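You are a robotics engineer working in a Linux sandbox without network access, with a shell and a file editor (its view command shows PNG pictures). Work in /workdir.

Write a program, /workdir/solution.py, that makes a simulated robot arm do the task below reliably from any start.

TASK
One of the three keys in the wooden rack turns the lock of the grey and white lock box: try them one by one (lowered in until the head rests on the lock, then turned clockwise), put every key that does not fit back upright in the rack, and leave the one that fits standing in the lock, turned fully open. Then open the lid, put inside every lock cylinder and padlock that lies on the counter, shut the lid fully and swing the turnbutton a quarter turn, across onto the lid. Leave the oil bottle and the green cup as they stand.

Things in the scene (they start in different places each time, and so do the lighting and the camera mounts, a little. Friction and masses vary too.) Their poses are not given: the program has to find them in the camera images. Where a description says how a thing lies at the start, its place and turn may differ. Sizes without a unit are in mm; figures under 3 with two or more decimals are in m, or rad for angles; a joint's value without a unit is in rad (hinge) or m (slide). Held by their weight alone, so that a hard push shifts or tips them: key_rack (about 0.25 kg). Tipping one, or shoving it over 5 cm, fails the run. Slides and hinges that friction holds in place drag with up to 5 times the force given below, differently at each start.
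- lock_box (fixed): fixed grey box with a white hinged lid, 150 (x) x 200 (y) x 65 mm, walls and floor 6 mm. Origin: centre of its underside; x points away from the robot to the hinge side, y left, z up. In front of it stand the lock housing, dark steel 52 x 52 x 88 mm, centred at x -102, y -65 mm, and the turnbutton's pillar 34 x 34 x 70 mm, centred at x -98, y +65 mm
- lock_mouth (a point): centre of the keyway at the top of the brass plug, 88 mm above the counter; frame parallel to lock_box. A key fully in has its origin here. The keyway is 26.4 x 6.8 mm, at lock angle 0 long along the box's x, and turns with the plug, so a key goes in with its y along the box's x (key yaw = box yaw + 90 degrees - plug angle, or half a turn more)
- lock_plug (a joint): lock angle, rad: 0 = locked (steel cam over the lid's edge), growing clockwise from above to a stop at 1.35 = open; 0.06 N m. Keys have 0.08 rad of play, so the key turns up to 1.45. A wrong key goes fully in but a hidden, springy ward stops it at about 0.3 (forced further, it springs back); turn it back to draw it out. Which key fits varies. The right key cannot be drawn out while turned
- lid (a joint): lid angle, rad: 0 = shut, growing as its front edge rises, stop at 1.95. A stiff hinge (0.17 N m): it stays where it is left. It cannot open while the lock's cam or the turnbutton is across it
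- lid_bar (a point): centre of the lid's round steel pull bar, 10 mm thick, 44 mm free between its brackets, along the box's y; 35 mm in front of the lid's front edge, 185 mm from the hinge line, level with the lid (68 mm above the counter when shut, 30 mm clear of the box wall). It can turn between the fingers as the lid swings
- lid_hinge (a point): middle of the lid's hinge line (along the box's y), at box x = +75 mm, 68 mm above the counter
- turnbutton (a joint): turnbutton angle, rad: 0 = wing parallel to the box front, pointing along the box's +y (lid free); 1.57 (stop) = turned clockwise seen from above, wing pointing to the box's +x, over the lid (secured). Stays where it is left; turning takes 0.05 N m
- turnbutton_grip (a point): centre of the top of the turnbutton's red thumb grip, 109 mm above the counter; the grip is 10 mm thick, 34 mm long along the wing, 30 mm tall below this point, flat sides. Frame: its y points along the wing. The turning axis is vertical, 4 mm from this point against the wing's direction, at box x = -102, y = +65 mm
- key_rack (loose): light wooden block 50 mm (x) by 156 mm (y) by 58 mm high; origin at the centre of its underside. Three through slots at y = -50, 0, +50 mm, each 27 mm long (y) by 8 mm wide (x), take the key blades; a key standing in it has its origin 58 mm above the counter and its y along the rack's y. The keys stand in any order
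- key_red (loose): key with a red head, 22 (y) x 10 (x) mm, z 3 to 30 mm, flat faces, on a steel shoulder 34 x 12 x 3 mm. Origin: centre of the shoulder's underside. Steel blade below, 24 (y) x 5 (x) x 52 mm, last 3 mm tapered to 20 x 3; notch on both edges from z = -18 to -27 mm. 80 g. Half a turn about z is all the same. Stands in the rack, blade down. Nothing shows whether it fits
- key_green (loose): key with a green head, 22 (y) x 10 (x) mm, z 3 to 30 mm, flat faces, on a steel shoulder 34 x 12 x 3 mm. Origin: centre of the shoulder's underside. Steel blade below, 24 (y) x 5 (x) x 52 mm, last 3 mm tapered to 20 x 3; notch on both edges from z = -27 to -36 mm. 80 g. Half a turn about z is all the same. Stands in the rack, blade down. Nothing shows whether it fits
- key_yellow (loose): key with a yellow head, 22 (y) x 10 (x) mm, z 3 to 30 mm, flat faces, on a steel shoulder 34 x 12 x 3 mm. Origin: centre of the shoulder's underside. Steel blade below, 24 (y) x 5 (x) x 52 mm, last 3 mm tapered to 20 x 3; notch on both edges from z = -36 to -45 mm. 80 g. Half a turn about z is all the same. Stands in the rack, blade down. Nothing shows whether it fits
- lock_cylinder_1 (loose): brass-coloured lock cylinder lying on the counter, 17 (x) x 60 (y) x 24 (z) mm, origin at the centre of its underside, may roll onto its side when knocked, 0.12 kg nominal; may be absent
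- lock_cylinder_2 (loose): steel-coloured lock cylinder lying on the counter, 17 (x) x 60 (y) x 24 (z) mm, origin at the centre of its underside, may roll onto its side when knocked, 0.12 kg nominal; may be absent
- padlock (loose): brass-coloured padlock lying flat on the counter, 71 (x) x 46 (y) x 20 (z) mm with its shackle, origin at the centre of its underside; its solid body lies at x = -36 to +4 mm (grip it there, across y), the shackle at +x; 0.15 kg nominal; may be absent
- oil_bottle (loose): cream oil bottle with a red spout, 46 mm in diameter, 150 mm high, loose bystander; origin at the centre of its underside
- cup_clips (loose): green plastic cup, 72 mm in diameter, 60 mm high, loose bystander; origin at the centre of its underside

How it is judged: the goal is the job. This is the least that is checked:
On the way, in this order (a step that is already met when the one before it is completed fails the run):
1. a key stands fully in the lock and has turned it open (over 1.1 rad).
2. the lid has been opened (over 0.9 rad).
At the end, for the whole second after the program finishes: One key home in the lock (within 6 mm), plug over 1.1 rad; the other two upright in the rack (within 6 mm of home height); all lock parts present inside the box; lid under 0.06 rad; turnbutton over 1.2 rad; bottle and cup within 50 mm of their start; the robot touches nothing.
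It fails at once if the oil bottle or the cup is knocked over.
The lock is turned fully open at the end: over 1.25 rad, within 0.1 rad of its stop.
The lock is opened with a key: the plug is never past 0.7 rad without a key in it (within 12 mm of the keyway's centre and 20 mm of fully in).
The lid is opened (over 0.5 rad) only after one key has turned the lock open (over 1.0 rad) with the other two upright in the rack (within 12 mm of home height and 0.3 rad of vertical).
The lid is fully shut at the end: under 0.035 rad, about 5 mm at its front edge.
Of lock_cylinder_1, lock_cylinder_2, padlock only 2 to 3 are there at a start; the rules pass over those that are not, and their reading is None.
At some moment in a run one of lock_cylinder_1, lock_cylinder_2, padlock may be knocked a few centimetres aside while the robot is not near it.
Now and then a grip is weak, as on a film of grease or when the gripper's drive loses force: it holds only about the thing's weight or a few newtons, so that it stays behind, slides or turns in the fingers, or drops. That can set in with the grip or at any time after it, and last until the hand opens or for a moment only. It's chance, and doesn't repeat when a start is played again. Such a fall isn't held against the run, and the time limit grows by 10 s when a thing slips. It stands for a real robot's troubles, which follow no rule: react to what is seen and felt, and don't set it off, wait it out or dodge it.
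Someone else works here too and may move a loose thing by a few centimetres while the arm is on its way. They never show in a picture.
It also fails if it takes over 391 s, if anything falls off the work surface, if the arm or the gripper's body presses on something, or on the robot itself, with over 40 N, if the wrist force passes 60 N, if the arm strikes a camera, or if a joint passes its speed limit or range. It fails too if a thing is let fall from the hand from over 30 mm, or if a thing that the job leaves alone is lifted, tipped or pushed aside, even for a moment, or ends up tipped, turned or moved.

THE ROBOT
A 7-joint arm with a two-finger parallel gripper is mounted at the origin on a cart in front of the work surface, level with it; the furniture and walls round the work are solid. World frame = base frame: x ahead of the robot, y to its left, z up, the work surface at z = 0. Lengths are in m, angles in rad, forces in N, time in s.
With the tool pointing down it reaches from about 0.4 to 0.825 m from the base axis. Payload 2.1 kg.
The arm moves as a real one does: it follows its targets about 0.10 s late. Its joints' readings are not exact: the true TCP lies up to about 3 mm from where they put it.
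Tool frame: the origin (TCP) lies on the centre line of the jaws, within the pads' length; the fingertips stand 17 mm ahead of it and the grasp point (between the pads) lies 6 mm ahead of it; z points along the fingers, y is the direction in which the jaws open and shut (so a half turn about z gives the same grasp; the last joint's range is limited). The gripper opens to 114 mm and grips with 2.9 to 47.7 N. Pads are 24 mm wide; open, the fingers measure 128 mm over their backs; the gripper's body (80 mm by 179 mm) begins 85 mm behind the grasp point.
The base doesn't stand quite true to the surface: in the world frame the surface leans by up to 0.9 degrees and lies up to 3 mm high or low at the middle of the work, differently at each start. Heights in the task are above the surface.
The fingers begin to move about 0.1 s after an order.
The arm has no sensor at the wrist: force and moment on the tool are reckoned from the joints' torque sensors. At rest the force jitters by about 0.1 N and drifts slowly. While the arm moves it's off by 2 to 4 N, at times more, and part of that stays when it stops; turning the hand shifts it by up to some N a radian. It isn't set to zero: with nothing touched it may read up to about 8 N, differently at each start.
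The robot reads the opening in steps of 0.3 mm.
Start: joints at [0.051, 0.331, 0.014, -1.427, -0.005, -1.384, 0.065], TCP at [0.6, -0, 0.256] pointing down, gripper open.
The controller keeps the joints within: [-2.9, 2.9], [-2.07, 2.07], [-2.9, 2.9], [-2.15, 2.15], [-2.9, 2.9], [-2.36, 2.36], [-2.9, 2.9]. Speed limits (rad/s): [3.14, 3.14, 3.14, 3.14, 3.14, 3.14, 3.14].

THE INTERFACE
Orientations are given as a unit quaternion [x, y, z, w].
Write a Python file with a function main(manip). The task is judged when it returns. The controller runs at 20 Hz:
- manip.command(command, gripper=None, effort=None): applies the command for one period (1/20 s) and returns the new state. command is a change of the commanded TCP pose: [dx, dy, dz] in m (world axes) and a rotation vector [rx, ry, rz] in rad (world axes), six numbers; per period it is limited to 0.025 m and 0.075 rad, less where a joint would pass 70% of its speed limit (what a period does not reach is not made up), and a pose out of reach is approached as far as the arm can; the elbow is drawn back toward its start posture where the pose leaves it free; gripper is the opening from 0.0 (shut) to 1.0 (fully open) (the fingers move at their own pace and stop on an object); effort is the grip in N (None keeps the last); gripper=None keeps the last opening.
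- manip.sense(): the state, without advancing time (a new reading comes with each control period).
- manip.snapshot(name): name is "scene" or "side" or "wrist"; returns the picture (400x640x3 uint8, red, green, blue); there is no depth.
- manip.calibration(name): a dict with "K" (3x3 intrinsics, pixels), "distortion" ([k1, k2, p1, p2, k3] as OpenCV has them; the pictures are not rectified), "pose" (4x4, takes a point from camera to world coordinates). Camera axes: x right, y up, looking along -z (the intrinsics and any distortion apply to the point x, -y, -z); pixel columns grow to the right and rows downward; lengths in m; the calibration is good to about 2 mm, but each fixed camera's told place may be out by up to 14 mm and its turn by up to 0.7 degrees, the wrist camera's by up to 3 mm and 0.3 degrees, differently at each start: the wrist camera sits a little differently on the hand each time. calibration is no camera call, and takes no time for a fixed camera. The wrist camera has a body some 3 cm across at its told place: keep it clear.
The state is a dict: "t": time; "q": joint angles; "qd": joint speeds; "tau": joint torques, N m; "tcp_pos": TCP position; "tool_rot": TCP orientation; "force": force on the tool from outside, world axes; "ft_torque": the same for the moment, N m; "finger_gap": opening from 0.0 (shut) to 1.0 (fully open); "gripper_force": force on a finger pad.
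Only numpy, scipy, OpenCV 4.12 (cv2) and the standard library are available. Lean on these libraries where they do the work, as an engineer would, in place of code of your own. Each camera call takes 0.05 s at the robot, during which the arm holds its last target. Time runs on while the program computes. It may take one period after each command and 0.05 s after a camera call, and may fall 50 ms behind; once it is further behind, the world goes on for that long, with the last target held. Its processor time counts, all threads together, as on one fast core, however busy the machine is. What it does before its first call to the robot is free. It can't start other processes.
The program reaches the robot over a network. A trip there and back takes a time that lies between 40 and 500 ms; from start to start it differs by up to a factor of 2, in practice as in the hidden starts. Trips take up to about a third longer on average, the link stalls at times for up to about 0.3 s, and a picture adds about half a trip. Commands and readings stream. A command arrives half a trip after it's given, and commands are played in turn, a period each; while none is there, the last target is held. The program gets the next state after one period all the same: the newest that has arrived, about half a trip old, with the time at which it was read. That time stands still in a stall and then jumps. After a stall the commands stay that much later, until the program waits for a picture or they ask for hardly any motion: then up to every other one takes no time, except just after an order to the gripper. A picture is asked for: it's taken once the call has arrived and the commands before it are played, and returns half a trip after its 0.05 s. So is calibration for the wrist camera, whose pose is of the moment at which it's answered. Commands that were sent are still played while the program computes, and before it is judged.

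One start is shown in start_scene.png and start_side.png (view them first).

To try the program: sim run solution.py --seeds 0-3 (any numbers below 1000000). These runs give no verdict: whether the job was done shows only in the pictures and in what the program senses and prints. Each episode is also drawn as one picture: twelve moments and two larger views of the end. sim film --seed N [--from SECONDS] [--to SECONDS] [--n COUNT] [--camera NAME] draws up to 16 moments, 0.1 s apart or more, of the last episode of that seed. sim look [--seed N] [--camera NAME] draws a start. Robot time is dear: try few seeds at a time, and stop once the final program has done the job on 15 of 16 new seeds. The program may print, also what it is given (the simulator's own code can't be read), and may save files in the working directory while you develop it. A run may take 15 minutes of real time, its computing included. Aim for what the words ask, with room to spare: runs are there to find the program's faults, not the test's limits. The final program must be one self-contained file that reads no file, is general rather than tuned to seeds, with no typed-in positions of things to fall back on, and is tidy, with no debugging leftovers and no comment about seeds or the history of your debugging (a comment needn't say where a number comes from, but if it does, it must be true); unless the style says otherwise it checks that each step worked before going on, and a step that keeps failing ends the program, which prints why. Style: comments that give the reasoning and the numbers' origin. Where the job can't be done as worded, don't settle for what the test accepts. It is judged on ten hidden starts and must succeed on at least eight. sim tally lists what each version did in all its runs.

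View /workdir/start_scene.png

View /workdir/start_side.png

```bash
cd /workdir; ls -la; sim --help; sim run --help; sim look --help; sim film --help; nproc; python3 -V
```

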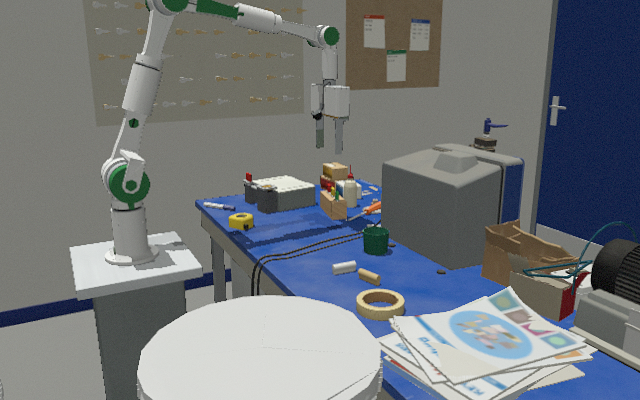

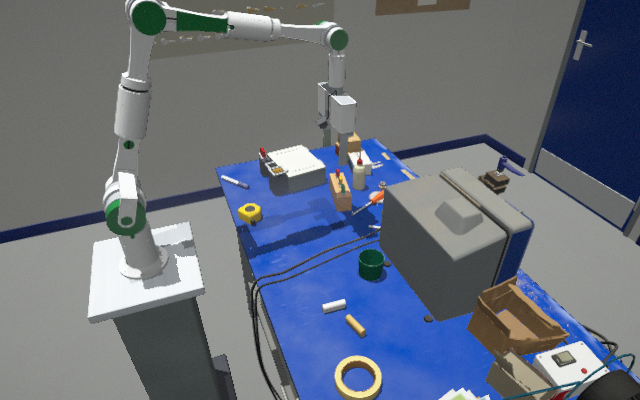

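```text
total 816
drwxr-xr-x  3 agent agent   4096 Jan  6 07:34 .
drwxr-xr-x 23 root  root    4096 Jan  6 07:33 ..
drwxr-xr-x  2 agent agent   4096 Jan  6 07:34 pics
-rw-r--r--  1 agent agent 420855 Jan  1  1970 start_scene.png
-rw-r--r--  1 agent agent 401027 Jan  1  1970 start_side.png
usage: sim [-h] {run,look,film,tally} ...

positional arguments:
  {run,look,film,tally}

options:
  -h, --help            show this help message and exit
usage: sim run [-h] [--seeds SEEDS] [--film] program

positional arguments:
  program

options:
  -h, --help     show this help message and exit
  --seeds SEEDS
  --film
usage: sim look [-h] [--seed SEED] [--camera CAMERA]

options:
  -h, --help       show this help message and exit
  --seed SEED
  --camera CAMERA
usage: sim film [-h] [--seed SEED] [--from START] [--to STOP] [--n N]
                [--camera CAMERA]

options:
  -h, --help       show this help message and exit
  --seed SEED
  --from START
  --to STOP
  --n N
  --camera CAMERA
4
Python 3.13.15
```

```bash
cd /workdir; for s in 0 1 2 3 4 5; do for c in scene side wrist; do sim look --seed $s --camera $c; done; done; ls pics; sim tally
```

```text
picture: /workdir/pics/look_1.png
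picture: /workdir/pics/look_2.png
picture: /workdir/pics/look_3.png
picture: /workdir/pics/look_4.png
picture: /workdir/pics/look_5.png
picture: /workdir/pics/look_6.png
picture: /workdir/pics/look_7.png
picture: /workdir/pics/look_8.png
picture: /workdir/pics/look_9.png
picture: /workdir/pics/look_10.png
picture: /workdir/pics/look_11.png
picture: /workdir/pics/look_12.png
picture: /workdir/pics/look_13.png
picture: /workdir/pics/look_14.png
picture: /workdir/pics/look_15.png
picture: /workdir/pics/look_16.png
picture: /workdir/pics/look_17.png
picture: /workdir/pics/look_18.png
look_1.png
look_10.png
look_11.png
look_12.png
look_13.png
look_14.png
look_15.png
look_16.png
look_17.png
look_18.png
look_2.png
look_3.png
look_4.png
look_5.png
look_6.png
look_7.png
look_8.png
look_9.png
no runs yet
```

```bash
cd /workdir; python3 -c "
import cv2,numpy as np
for k in range(2):
  rows=[np.hstack([cv2.imread(f'pics/look_{s*3+c+1}.png') for c in range(3)]) for s in range(3*k,3*k+3)]
  print(rows[0].shape)
  cv2.imwrite(f'm{k}.png',np.vstack(rows))
"
```

View /workdir/m0.png

View /workdir/m1.png

```text
(400, 1920, 3)
(400, 1920, 3)
```

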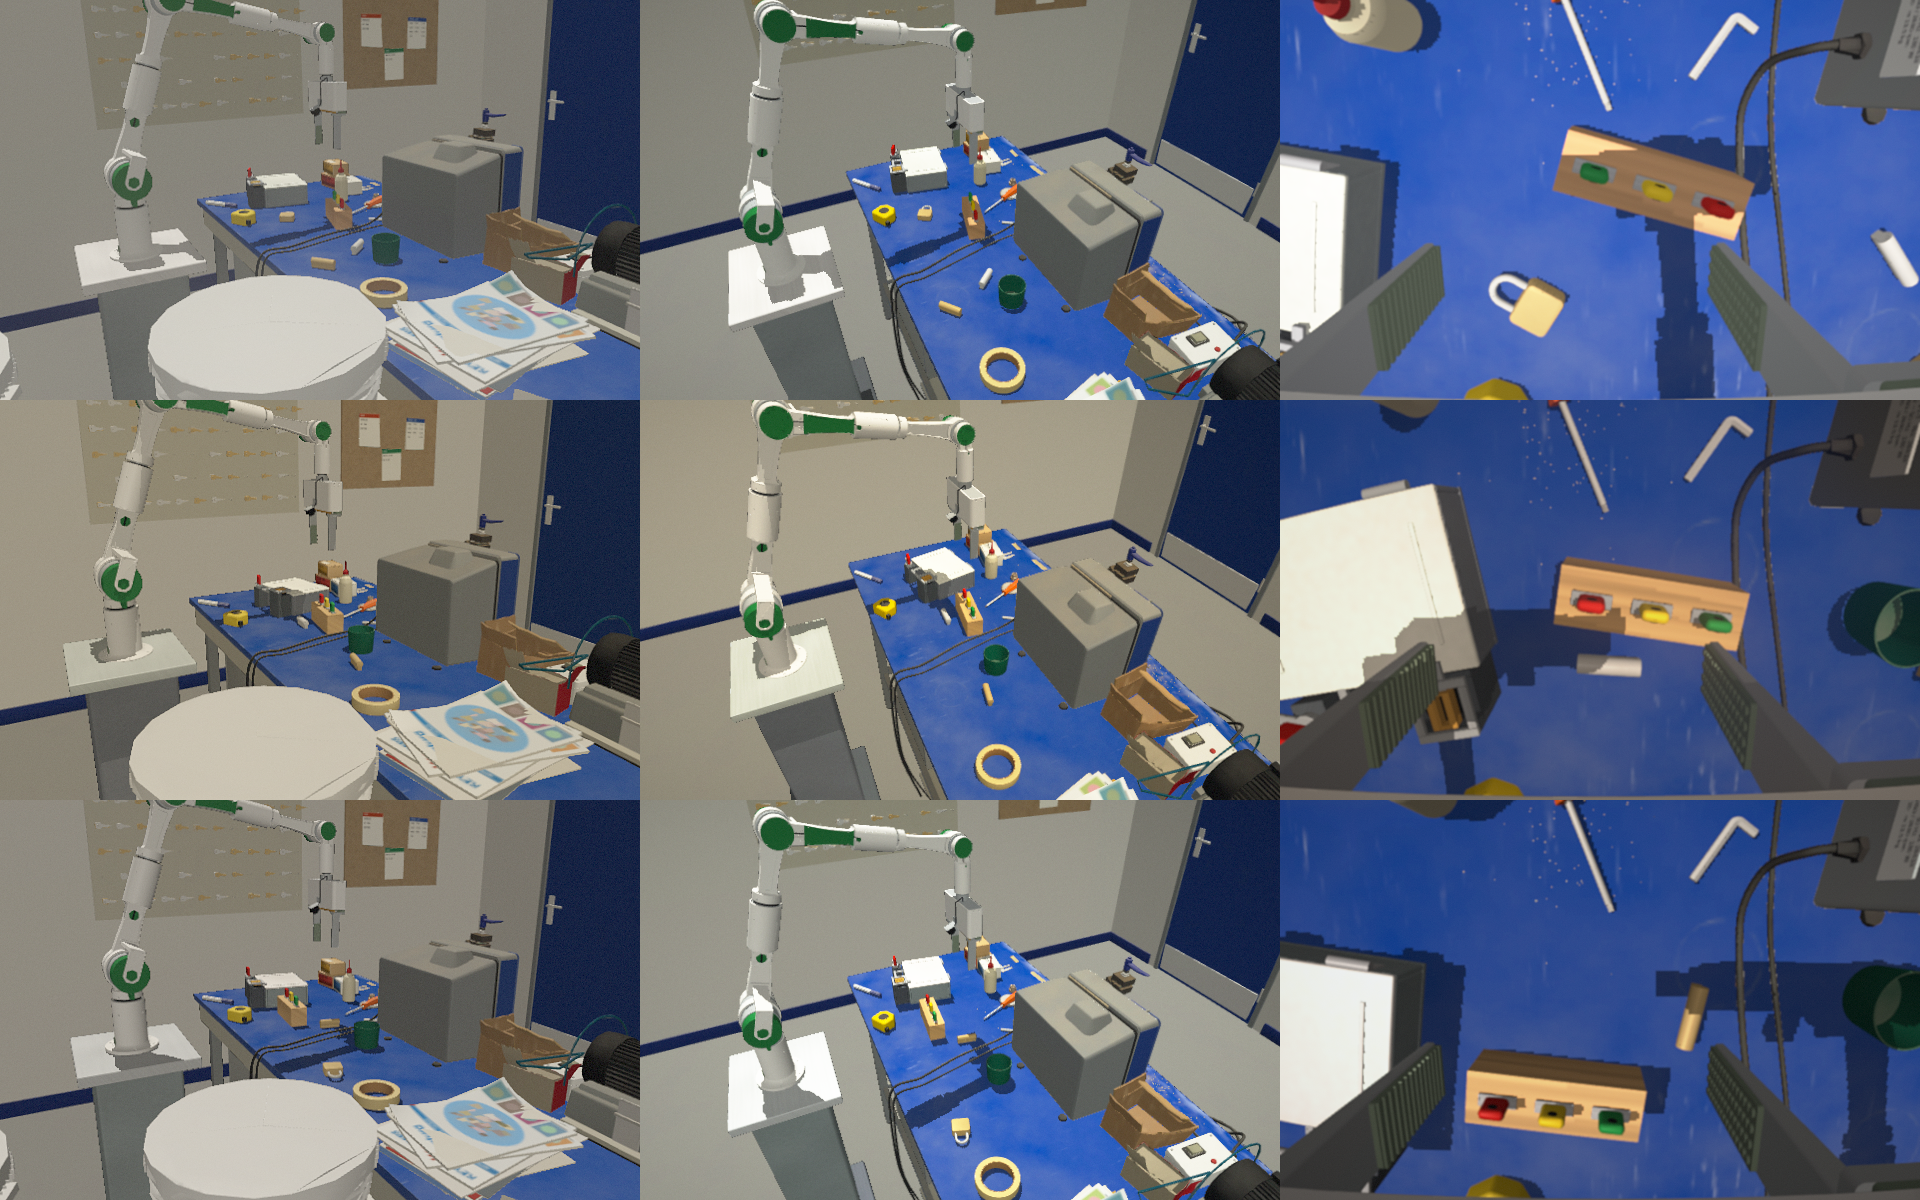

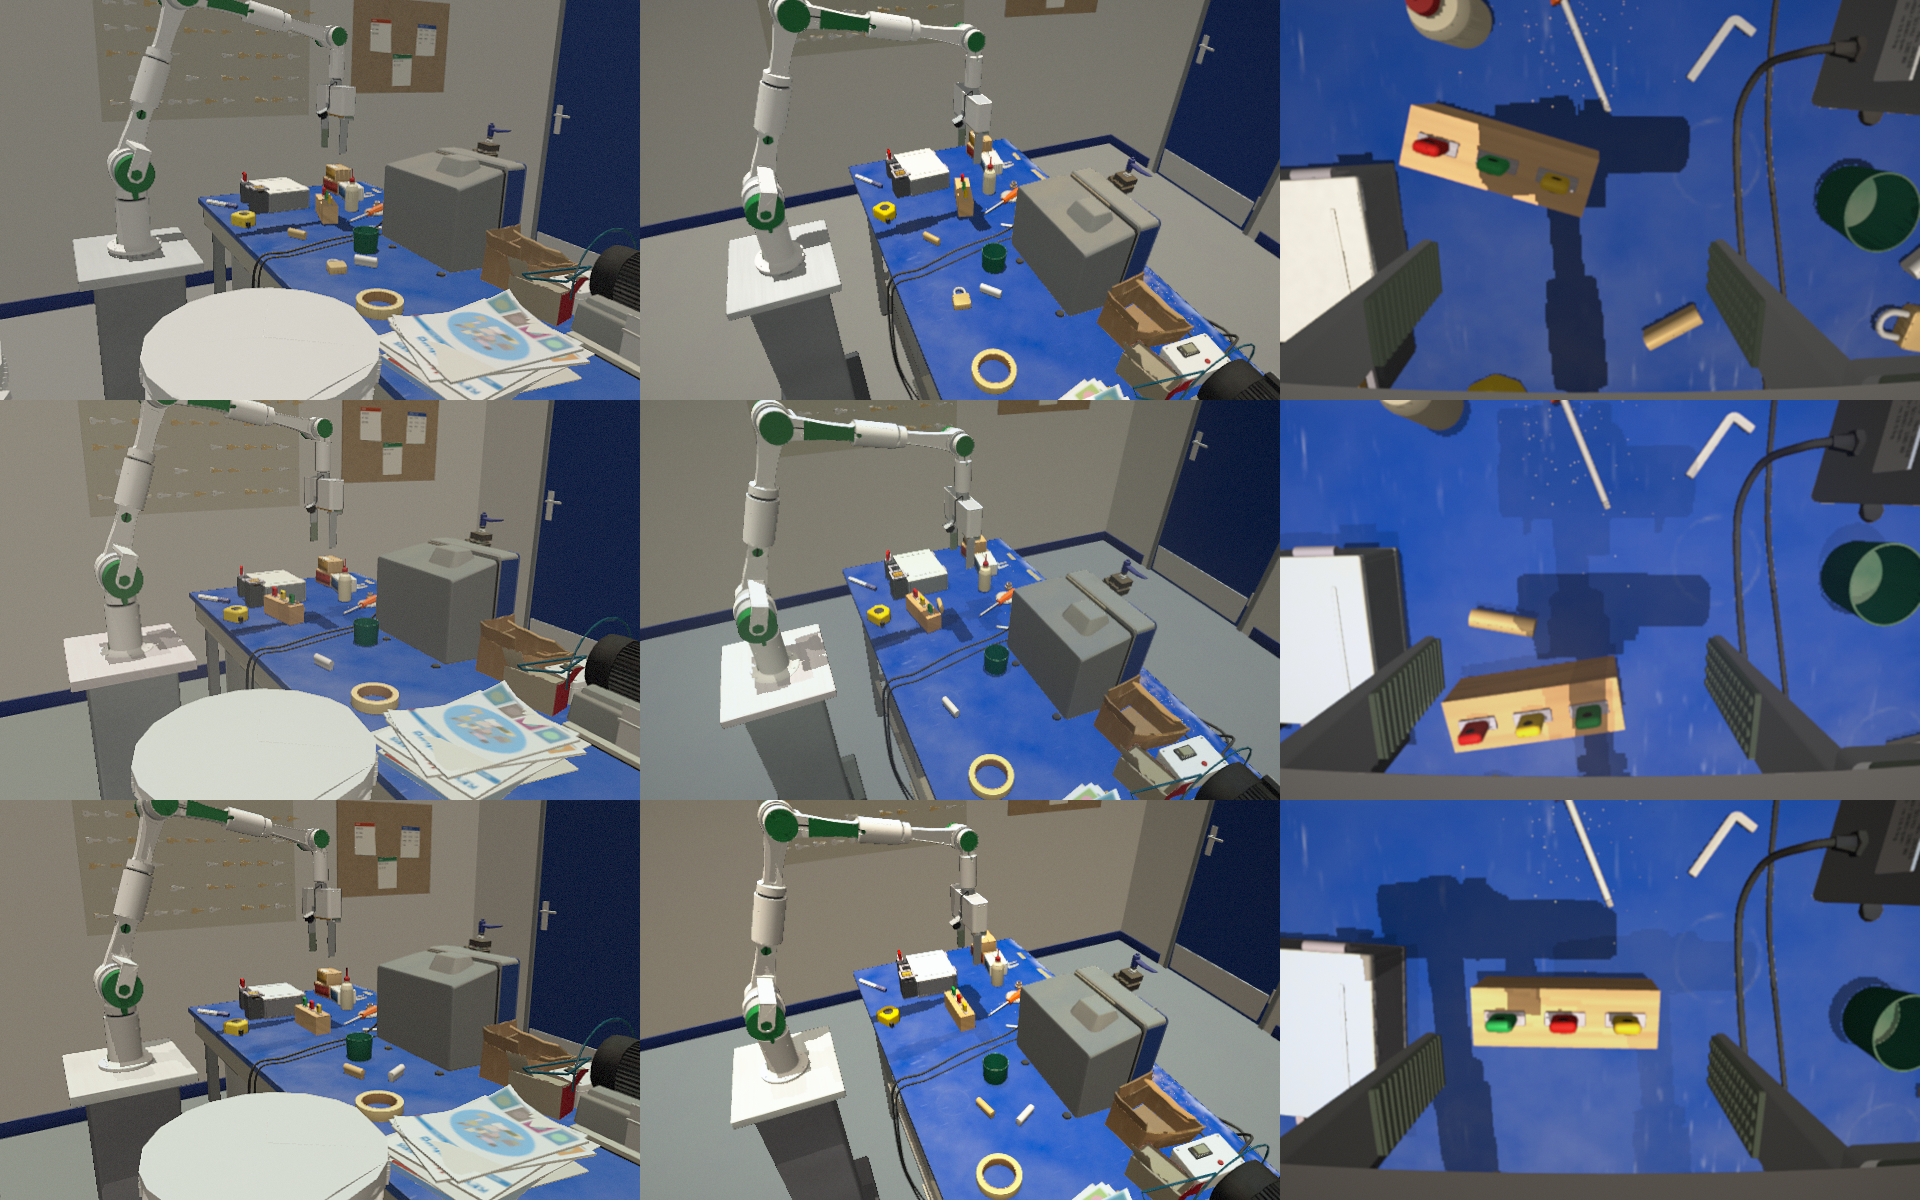

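```bash
cd /workdir; mkdir -p d; cat > probe.py <<'E'
import numpy as np, cv2, pickle, time, os
from scipy.spatial.transform import Rotation as R
np.set_printoptions(precision=4,suppress=True,linewidth=150)
def main(m):
    s=m.sense(); print(s)
    for c in ('scene','side','wrist'):
        t=m.sense()['t']; print(c,m.calibration(c), m.sense()['t']-t)
    p=np.array(s['tcp_pos']); r=R.from_quat(s['tool_rot']); print(r.as_matrix())
    T=np.eye(4);T[:3,:3]=r.as_matrix();T[:3,3]=p
    print(np.linalg.inv(T)@m.calibration('wrist')['pose'])
    out=[]
    def go(q):
        nonlocal p
        q=np.array(q);n=int(np.linalg.norm(q-p)/0.008)+5
        p0=p.copy()
        for i in range(1,n+1):
            u=i/n;u=u*u*(3-2*u);x=p0+(q-p0)*u
            s=m.command(list(x-p)+[0,0,0]);p=x
        for i in range(14):
            s=m.command([0]*6); print(round(s['t'],3),s['tcp_pos']-q,s['force'])
        print(s['q'])
        im=m.snapshot('wrist');print(m.sense()['t']);c=m.calibration('wrist');print(m.sense()['t'])
        out.append((im,c,m.sense()))
    for q in ([.55,.25,.26],[.5,.22,.18],[.55,0,.3],[.5,-.25,.3]): go(q)
    pickle.dump(out,open('d/probe.pkl','wb'))
    cv2.imwrite('d/probe.png',np.vstack([np.hstack([o[0] for o in out[:2]]),np.hstack([o[0] for o in out[2:]])])[...,::-1])
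E
time sim run probe.py --seeds 0
```

```text
seed 0: ran (13.35 s)
  peaks (forces smoothed over 0.04 s; joint_speed as a share of its limit): {'wrist_N': 1.07, 'joint_speed': 0.15}
  printed:
    {'t': 0.0, 'q': array([ 0.0521,  0.3348,  0.0173, -1.4315,  0.    , -1.3803,  0.0666]), 'qd': array([ 0.0017,  0.0034,  0.0023, -0.0036,  0.0009,  0.0037,  0.0011]), 'tau': array([ -1.1492, -21.0234,  -2.0868,  10.4438,  -0.8867,  -0.6402,  -0.0043]), 'tcp_pos': array([0.5996, 0.0039, 0.2509]), 'tool_rot': array([ 1.    ,  0.0009, -0.0026, -0.0027]), 'force': array([ 1.9965,  1.734 , -2.7702]), 'ft_torque': array([ 0.1627, -0.3075, -0.0758]), 'gripper_force': 0.0, 'finger_gap': 1.0000176149374669}
    scene {'K': array([[528.4394,   0.    , 324.348 ],
           [  0.    , 528.4394, 196.0623],
           [  0.    ,   0.    ,   1.    ]]), 'distortion': array([-0.0295,  0.    ,  0.    ,  0.    ,  0.    ]), 'pose': array([[ 0.8804,  0.1505, -0.4497, -0.167 ],
           [-0.4725,  0.197 , -0.859 , -1.4464],
           [-0.0407,  0.9688,  0.2445,  0.5009],
           [ 0.    ,  0.    ,  0.    ,  1.    ]])} 0.0
    side {'K': array([[416.4803,   0.    , 322.3696],
           [  0.    , 416.4803, 202.0465],
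           [  0.    ,   0.    ,   1.    ]]), 'distortion': array([-0.0573,  0.    ,  0.    ,  0.    ,  0.    ]), 'pose': array([[ 0.9073,  0.2606, -0.3299,  0.1279],
           [-0.4193,  0.5048, -0.7546, -1.034 ],
           [-0.0301,  0.823 ,  0.5673,  0.833 ],
           [ 0.    ,  0.    ,  0.    ,  1.    ]])} 0.0
    wrist {'K': array([[445.1737,   0.    , 316.3411],
           [  0.    , 445.1737, 206.1014],
           [  0.    ,   0.    ,   1.    ]]), 'distortion': array([-0.0935,  0.    ,  0.    ,  0.    ,  0.    ]), 'pose': array([[ 0.0029,  0.9718,  0.2356,  0.669 ],
           [-1.    ,  0.0041, -0.0045, -0.0069],
           [-0.0054, -0.2356,  0.9718,  0.4116],
           [ 0.    ,  0.    ,  0.    ,  1.    ]])} 0.1167
    [[ 1.      0.0018 -0.0053]
     [ 0.0019 -1.      0.0053]
     [-0.0053 -0.0054 -1.    ]]
    [[ 0.0008  0.9731  0.2303  0.0685]
     [ 1.     -0.0008 -0.0003  0.0102]
     [-0.0001  0.2303 -0.9731 -0.1612]
     [ 0.      0.      0.      1.    ]]
    2.2 [ 0.0026 -0.0219  0.0044] [ 0.7488  2.3024 -3.5401]
    2.225 [ 0.0022 -0.0193  0.0044] [-0.356   0.9761 -3.9784]
    2.308 [ 0.0011 -0.0117  0.0045] [ 1.7352  1.9076 -3.0883]
    2.333 [ 0.0009 -0.0099  0.0045] [ 1.7252  1.2198 -4.5549]
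    2.408 [ 0.0003 -0.0059  0.0046] [ 0.8298  0.8924 -5.2158]
    2.442 [ 0.0001 -0.0046  0.0046] [ 1.2864  1.265  -4.182 ]
    2.475 [-0.     -0.0036  0.0045] [ 1.472   0.8911 -4.2743]
    2.558 [-0.     -0.003   0.0045] [ 2.0807  0.4945 -4.3816]
    2.617 [ 0.0002 -0.0034  0.0046] [ 2.5192  1.0671 -4.2626]
    2.633 [ 0.0003 -0.0035  0.0046] [ 2.5989  0.9081 -4.3521]
    2.717 [ 0.0004 -0.0039  0.0046] [ 2.1034  1.4364 -4.7598]
    2.758 [ 0.0005 -0.004   0.0046] [ 2.1737  1.1814 -4.6772]
    2.8 [ 0.0005 -0.004   0.0046] [ 2.1466  1.2002 -4.6212]
    2.85 [ 0.0005 -0.0041  0.0046] [ 1.901   1.0724 -4.6038]
    [ 0.4104  0.3214  0.0953 -1.4167 -0.0308 -1.4049  0.5065]
    3.275
    3.4917
    4.4 [0.0149 0.0047 0.0255] [ 1.2552  2.2255 -3.7838]
    4.45 [0.0111 0.0024 0.0195] [ 2.7344  1.7624 -3.3545]
    4.492 [0.0082 0.0007 0.0151] [ 2.6874  2.1718 -1.5932]
    4.533 [ 0.0057 -0.0008  0.0113] [ 1.9067  2.0596 -1.9241]
    4.583 [ 0.003  -0.0024  0.0078] [ 1.9387  2.3403 -2.8858]
    4.633 [ 0.0008 -0.0037  0.0055] [ 0.537   2.8315 -3.0892]
    4.667 [-0.0005 -0.0044  0.0048] [ 0.1739  2.5419 -4.1264]
    4.742 [ 0.0001 -0.0041  0.0044] [ 0.9766  2.4511 -3.3948]
    4.8 [ 0.0011 -0.0035  0.0046] [ 0.1695  2.3681 -3.9741]
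    4.842 [ 0.0019 -0.0031  0.0047] [ 1.4508  2.3769 -3.6387]
    4.9 [ 0.0014 -0.0033  0.0047] [ 0.586   2.2214 -4.0732]
    4.95 [ 0.0014 -0.0033  0.0047] [ 0.7624  2.3481 -4.2727]
    5.0 [ 0.0013 -0.0034  0.0047] [ 0.3721  2.1518 -4.2994]
    5.042 [ 0.0011 -0.0035  0.0047] [ 0.7889  1.9957 -3.7389]
    [ 0.4572  0.2593  0.0222 -1.6846 -0.0062 -1.1955  0.4809]
    5.4667
    5.675
    7.517 [-0.0036  0.011  -0.0032] [ 2.2636  4.4476 -3.7817]
    7.592 [-0.0021  0.0043  0.0001] [ 1.7786  4.0734 -5.0124]
    7.642 [-0.0012  0.0011  0.0018] [ 2.1861  4.2413 -4.8761]
    7.683 [-0.0006 -0.0012  0.003 ] [ 1.4135  3.9675 -4.2478]
    7.708 [-0.0004 -0.0024  0.0035] [ 1.7027  4.1504 -5.1709]
    7.783 [ 0.     -0.0049  0.0045] [ 2.2647  4.9603 -5.1559]
    7.833 [ 0.0001 -0.0052  0.0047] [ 2.0794  4.1312 -4.3828]
    7.867 [ 0.0001 -0.0049  0.0047] [ 2.5486  4.006  -4.1381]
    7.917 [ 0.0003 -0.0044  0.0046] [ 2.6746  4.1291 -4.4352]
    7.975 [ 0.0004 -0.0037  0.0046] [ 1.6747  2.2733 -4.1283]
    8.033 [ 0.0006 -0.0028  0.0045] [ 1.9937  2.4371 -3.6211]
    8.083 [ 0.0007 -0.0018  0.0045] [ 2.3146  3.4595 -3.608 ]
    8.133 [ 0.0008 -0.002   0.0044] [ 2.0979  2.836  -3.717 ]
    8.167 [ 0.0009 -0.0024  0.0044] [ 1.894   2.6983 -3.5006]
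    [ 0.1327  0.2283 -0.0865 -1.4544  0.0198 -1.4598  0.0431]
    8.5833
    8.8
    10.65 [0.0024 0.0164 0.0048] [ 2.3098  2.2331 -3.1035]
    10.708 [0.0014 0.0098 0.0048] [ 1.0014  3.2116 -2.0338]
    10.742 [0.001  0.0066 0.0048] [ 1.3662  4.4668 -3.3493]
    10.808 [-0.0002  0.0006  0.0048] [ 1.1972  3.0593 -2.6045]
    10.842 [-0.0005 -0.0015  0.0047] [ 1.2507  3.7295 -2.1107]
    10.892 [-0.0007 -0.0035  0.0047] [ 1.0843  3.768  -2.6346]
    10.958 [-0.0004 -0.0043  0.0046] [ 1.3666  4.1954 -4.4406]
    11.008 [-0.0001 -0.0042  0.0045] [ 1.4331  3.9176 -4.7064]
    11.05 [ 0.0002 -0.004   0.0044] [ 1.3093  3.3889 -4.4259]
    11.083 [ 0.0004 -0.0038  0.0044] [ 0.556   2.8679 -4.9425]
    11.133 [ 0.0009 -0.0034  0.0043] [-0.0897  2.1055 -4.4333]
    11.183 [ 0.0014 -0.0028  0.0042] [-0.041   1.9042 -5.2051]
    11.25 [ 0.0021 -0.002   0.004 ] [-0.4946  1.7831 -4.8878]
    11.308 [ 0.0021 -0.0026  0.004 ] [-0.8818  1.8969 -4.9275]
    [-0.2934  0.2613 -0.1364 -1.4178  0.0354 -1.4655 -0.4324]
    11.7333
    11.95
seed 0 drawn, picture: /workdir/pics/film_1_0.png
1 run

real	0m16.588s
user	0m0.023s
sys	0m0.008s
```

View /workdir/d/probe.png

View /workdir/pics/film_1_0.png

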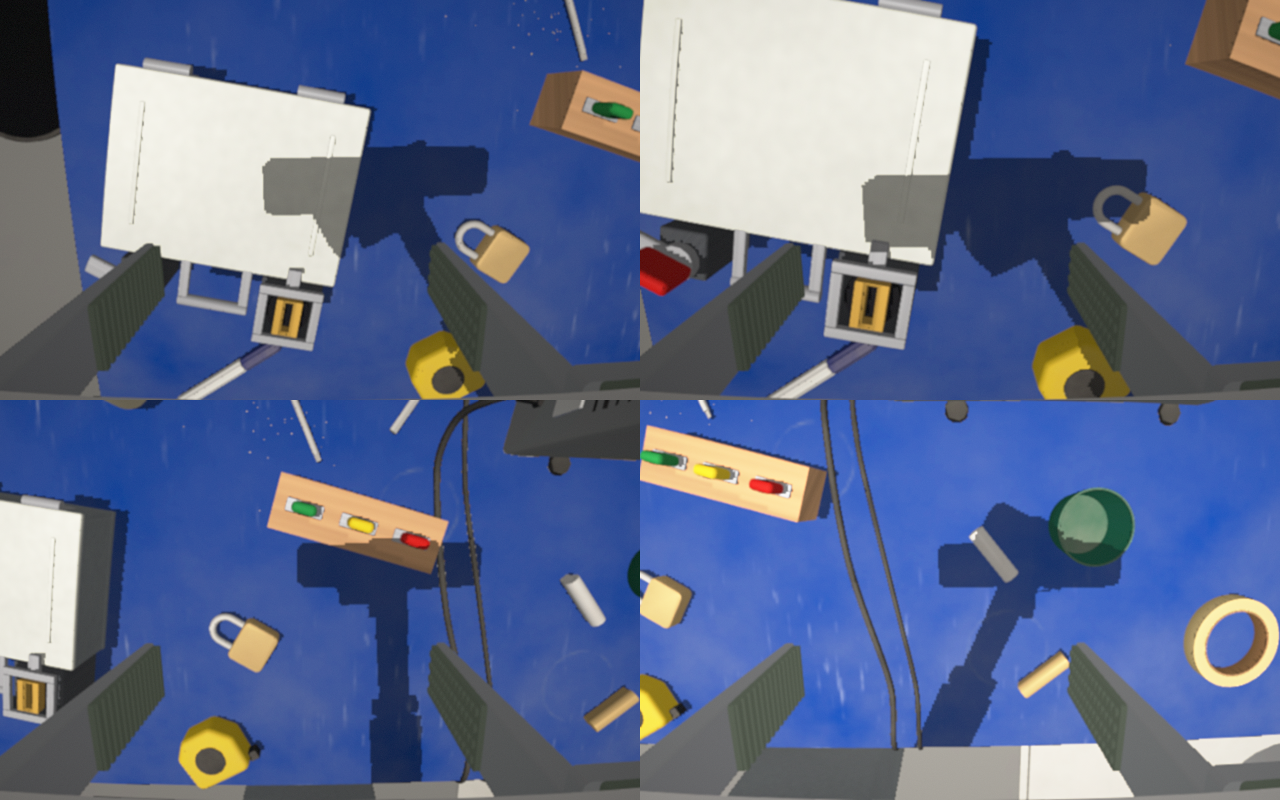

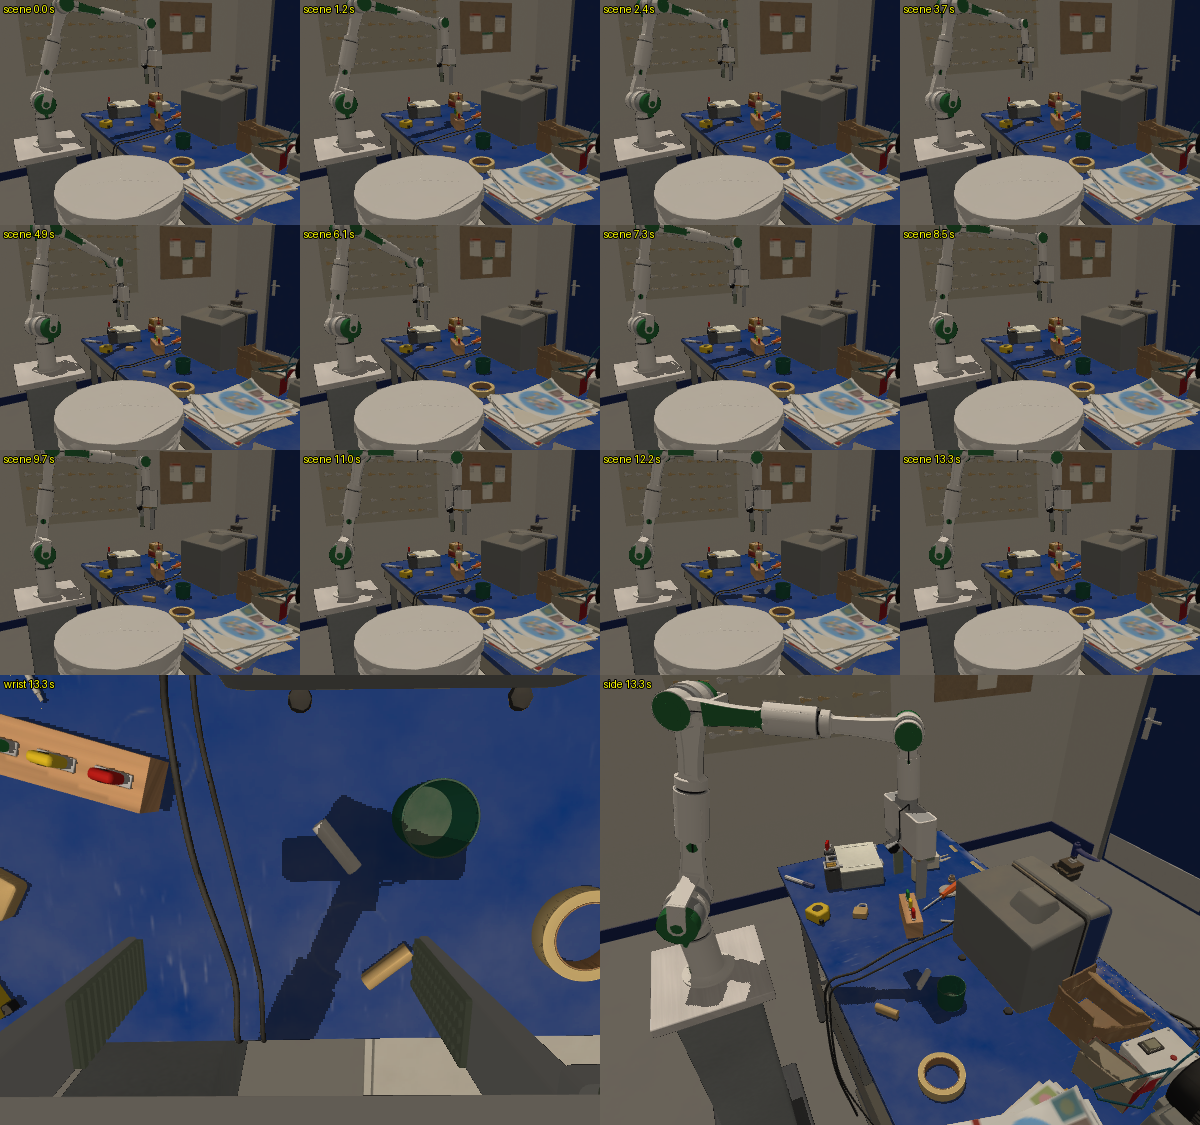

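```bash
cd /workdir; cat > t1.py <<'E'
import pickle,numpy as np,cv2
from scipy.spatial.transform import Rotation as R
np.set_printoptions(precision=4,suppress=True,linewidth=150)
o=pickle.load(open('d/probe.pkl','rb'))
for im,c,s in o:
    T=np.eye(4);T[:3,:3]=R.from_quat(s['tool_rot']).as_matrix();T[:3,3]=s['tcp_pos']
    M=np.linalg.inv(T)@c['pose'];print(M[:3,3],R.from_matrix(M[:3,:3]).as_rotvec(),s['tcp_pos'],s['tool_rot'])
cv2.imwrite('z.png',cv2.resize(o[1][0][180:400,0:340,::-1],None,fx=4,fy=4,interpolation=cv2.INTER_CUBIC))
E
python3 t1.py
```

View /workdir/z.png

```text
[ 0.0685  0.0104 -0.1612] [2.0985 2.0978 0.2449] [0.5504 0.2461 0.2646] [1. 0. 0. 0.]
[ 0.0685  0.0104 -0.1612] [2.0985 2.0978 0.2449] [0.5001 0.216  0.1848] [ 1.      0.      0.0002 -0.0001]
[ 0.0685  0.0104 -0.1612] [2.0985 2.0978 0.2449] [ 0.5507 -0.0039  0.3048] [ 1.     -0.      0.0002 -0.    ]
[ 0.0685  0.0104 -0.1612] [2.0985 2.0978 0.2449] [ 0.5005 -0.254   0.3048] [ 1.     -0.0001  0.0001  0.    ]
```

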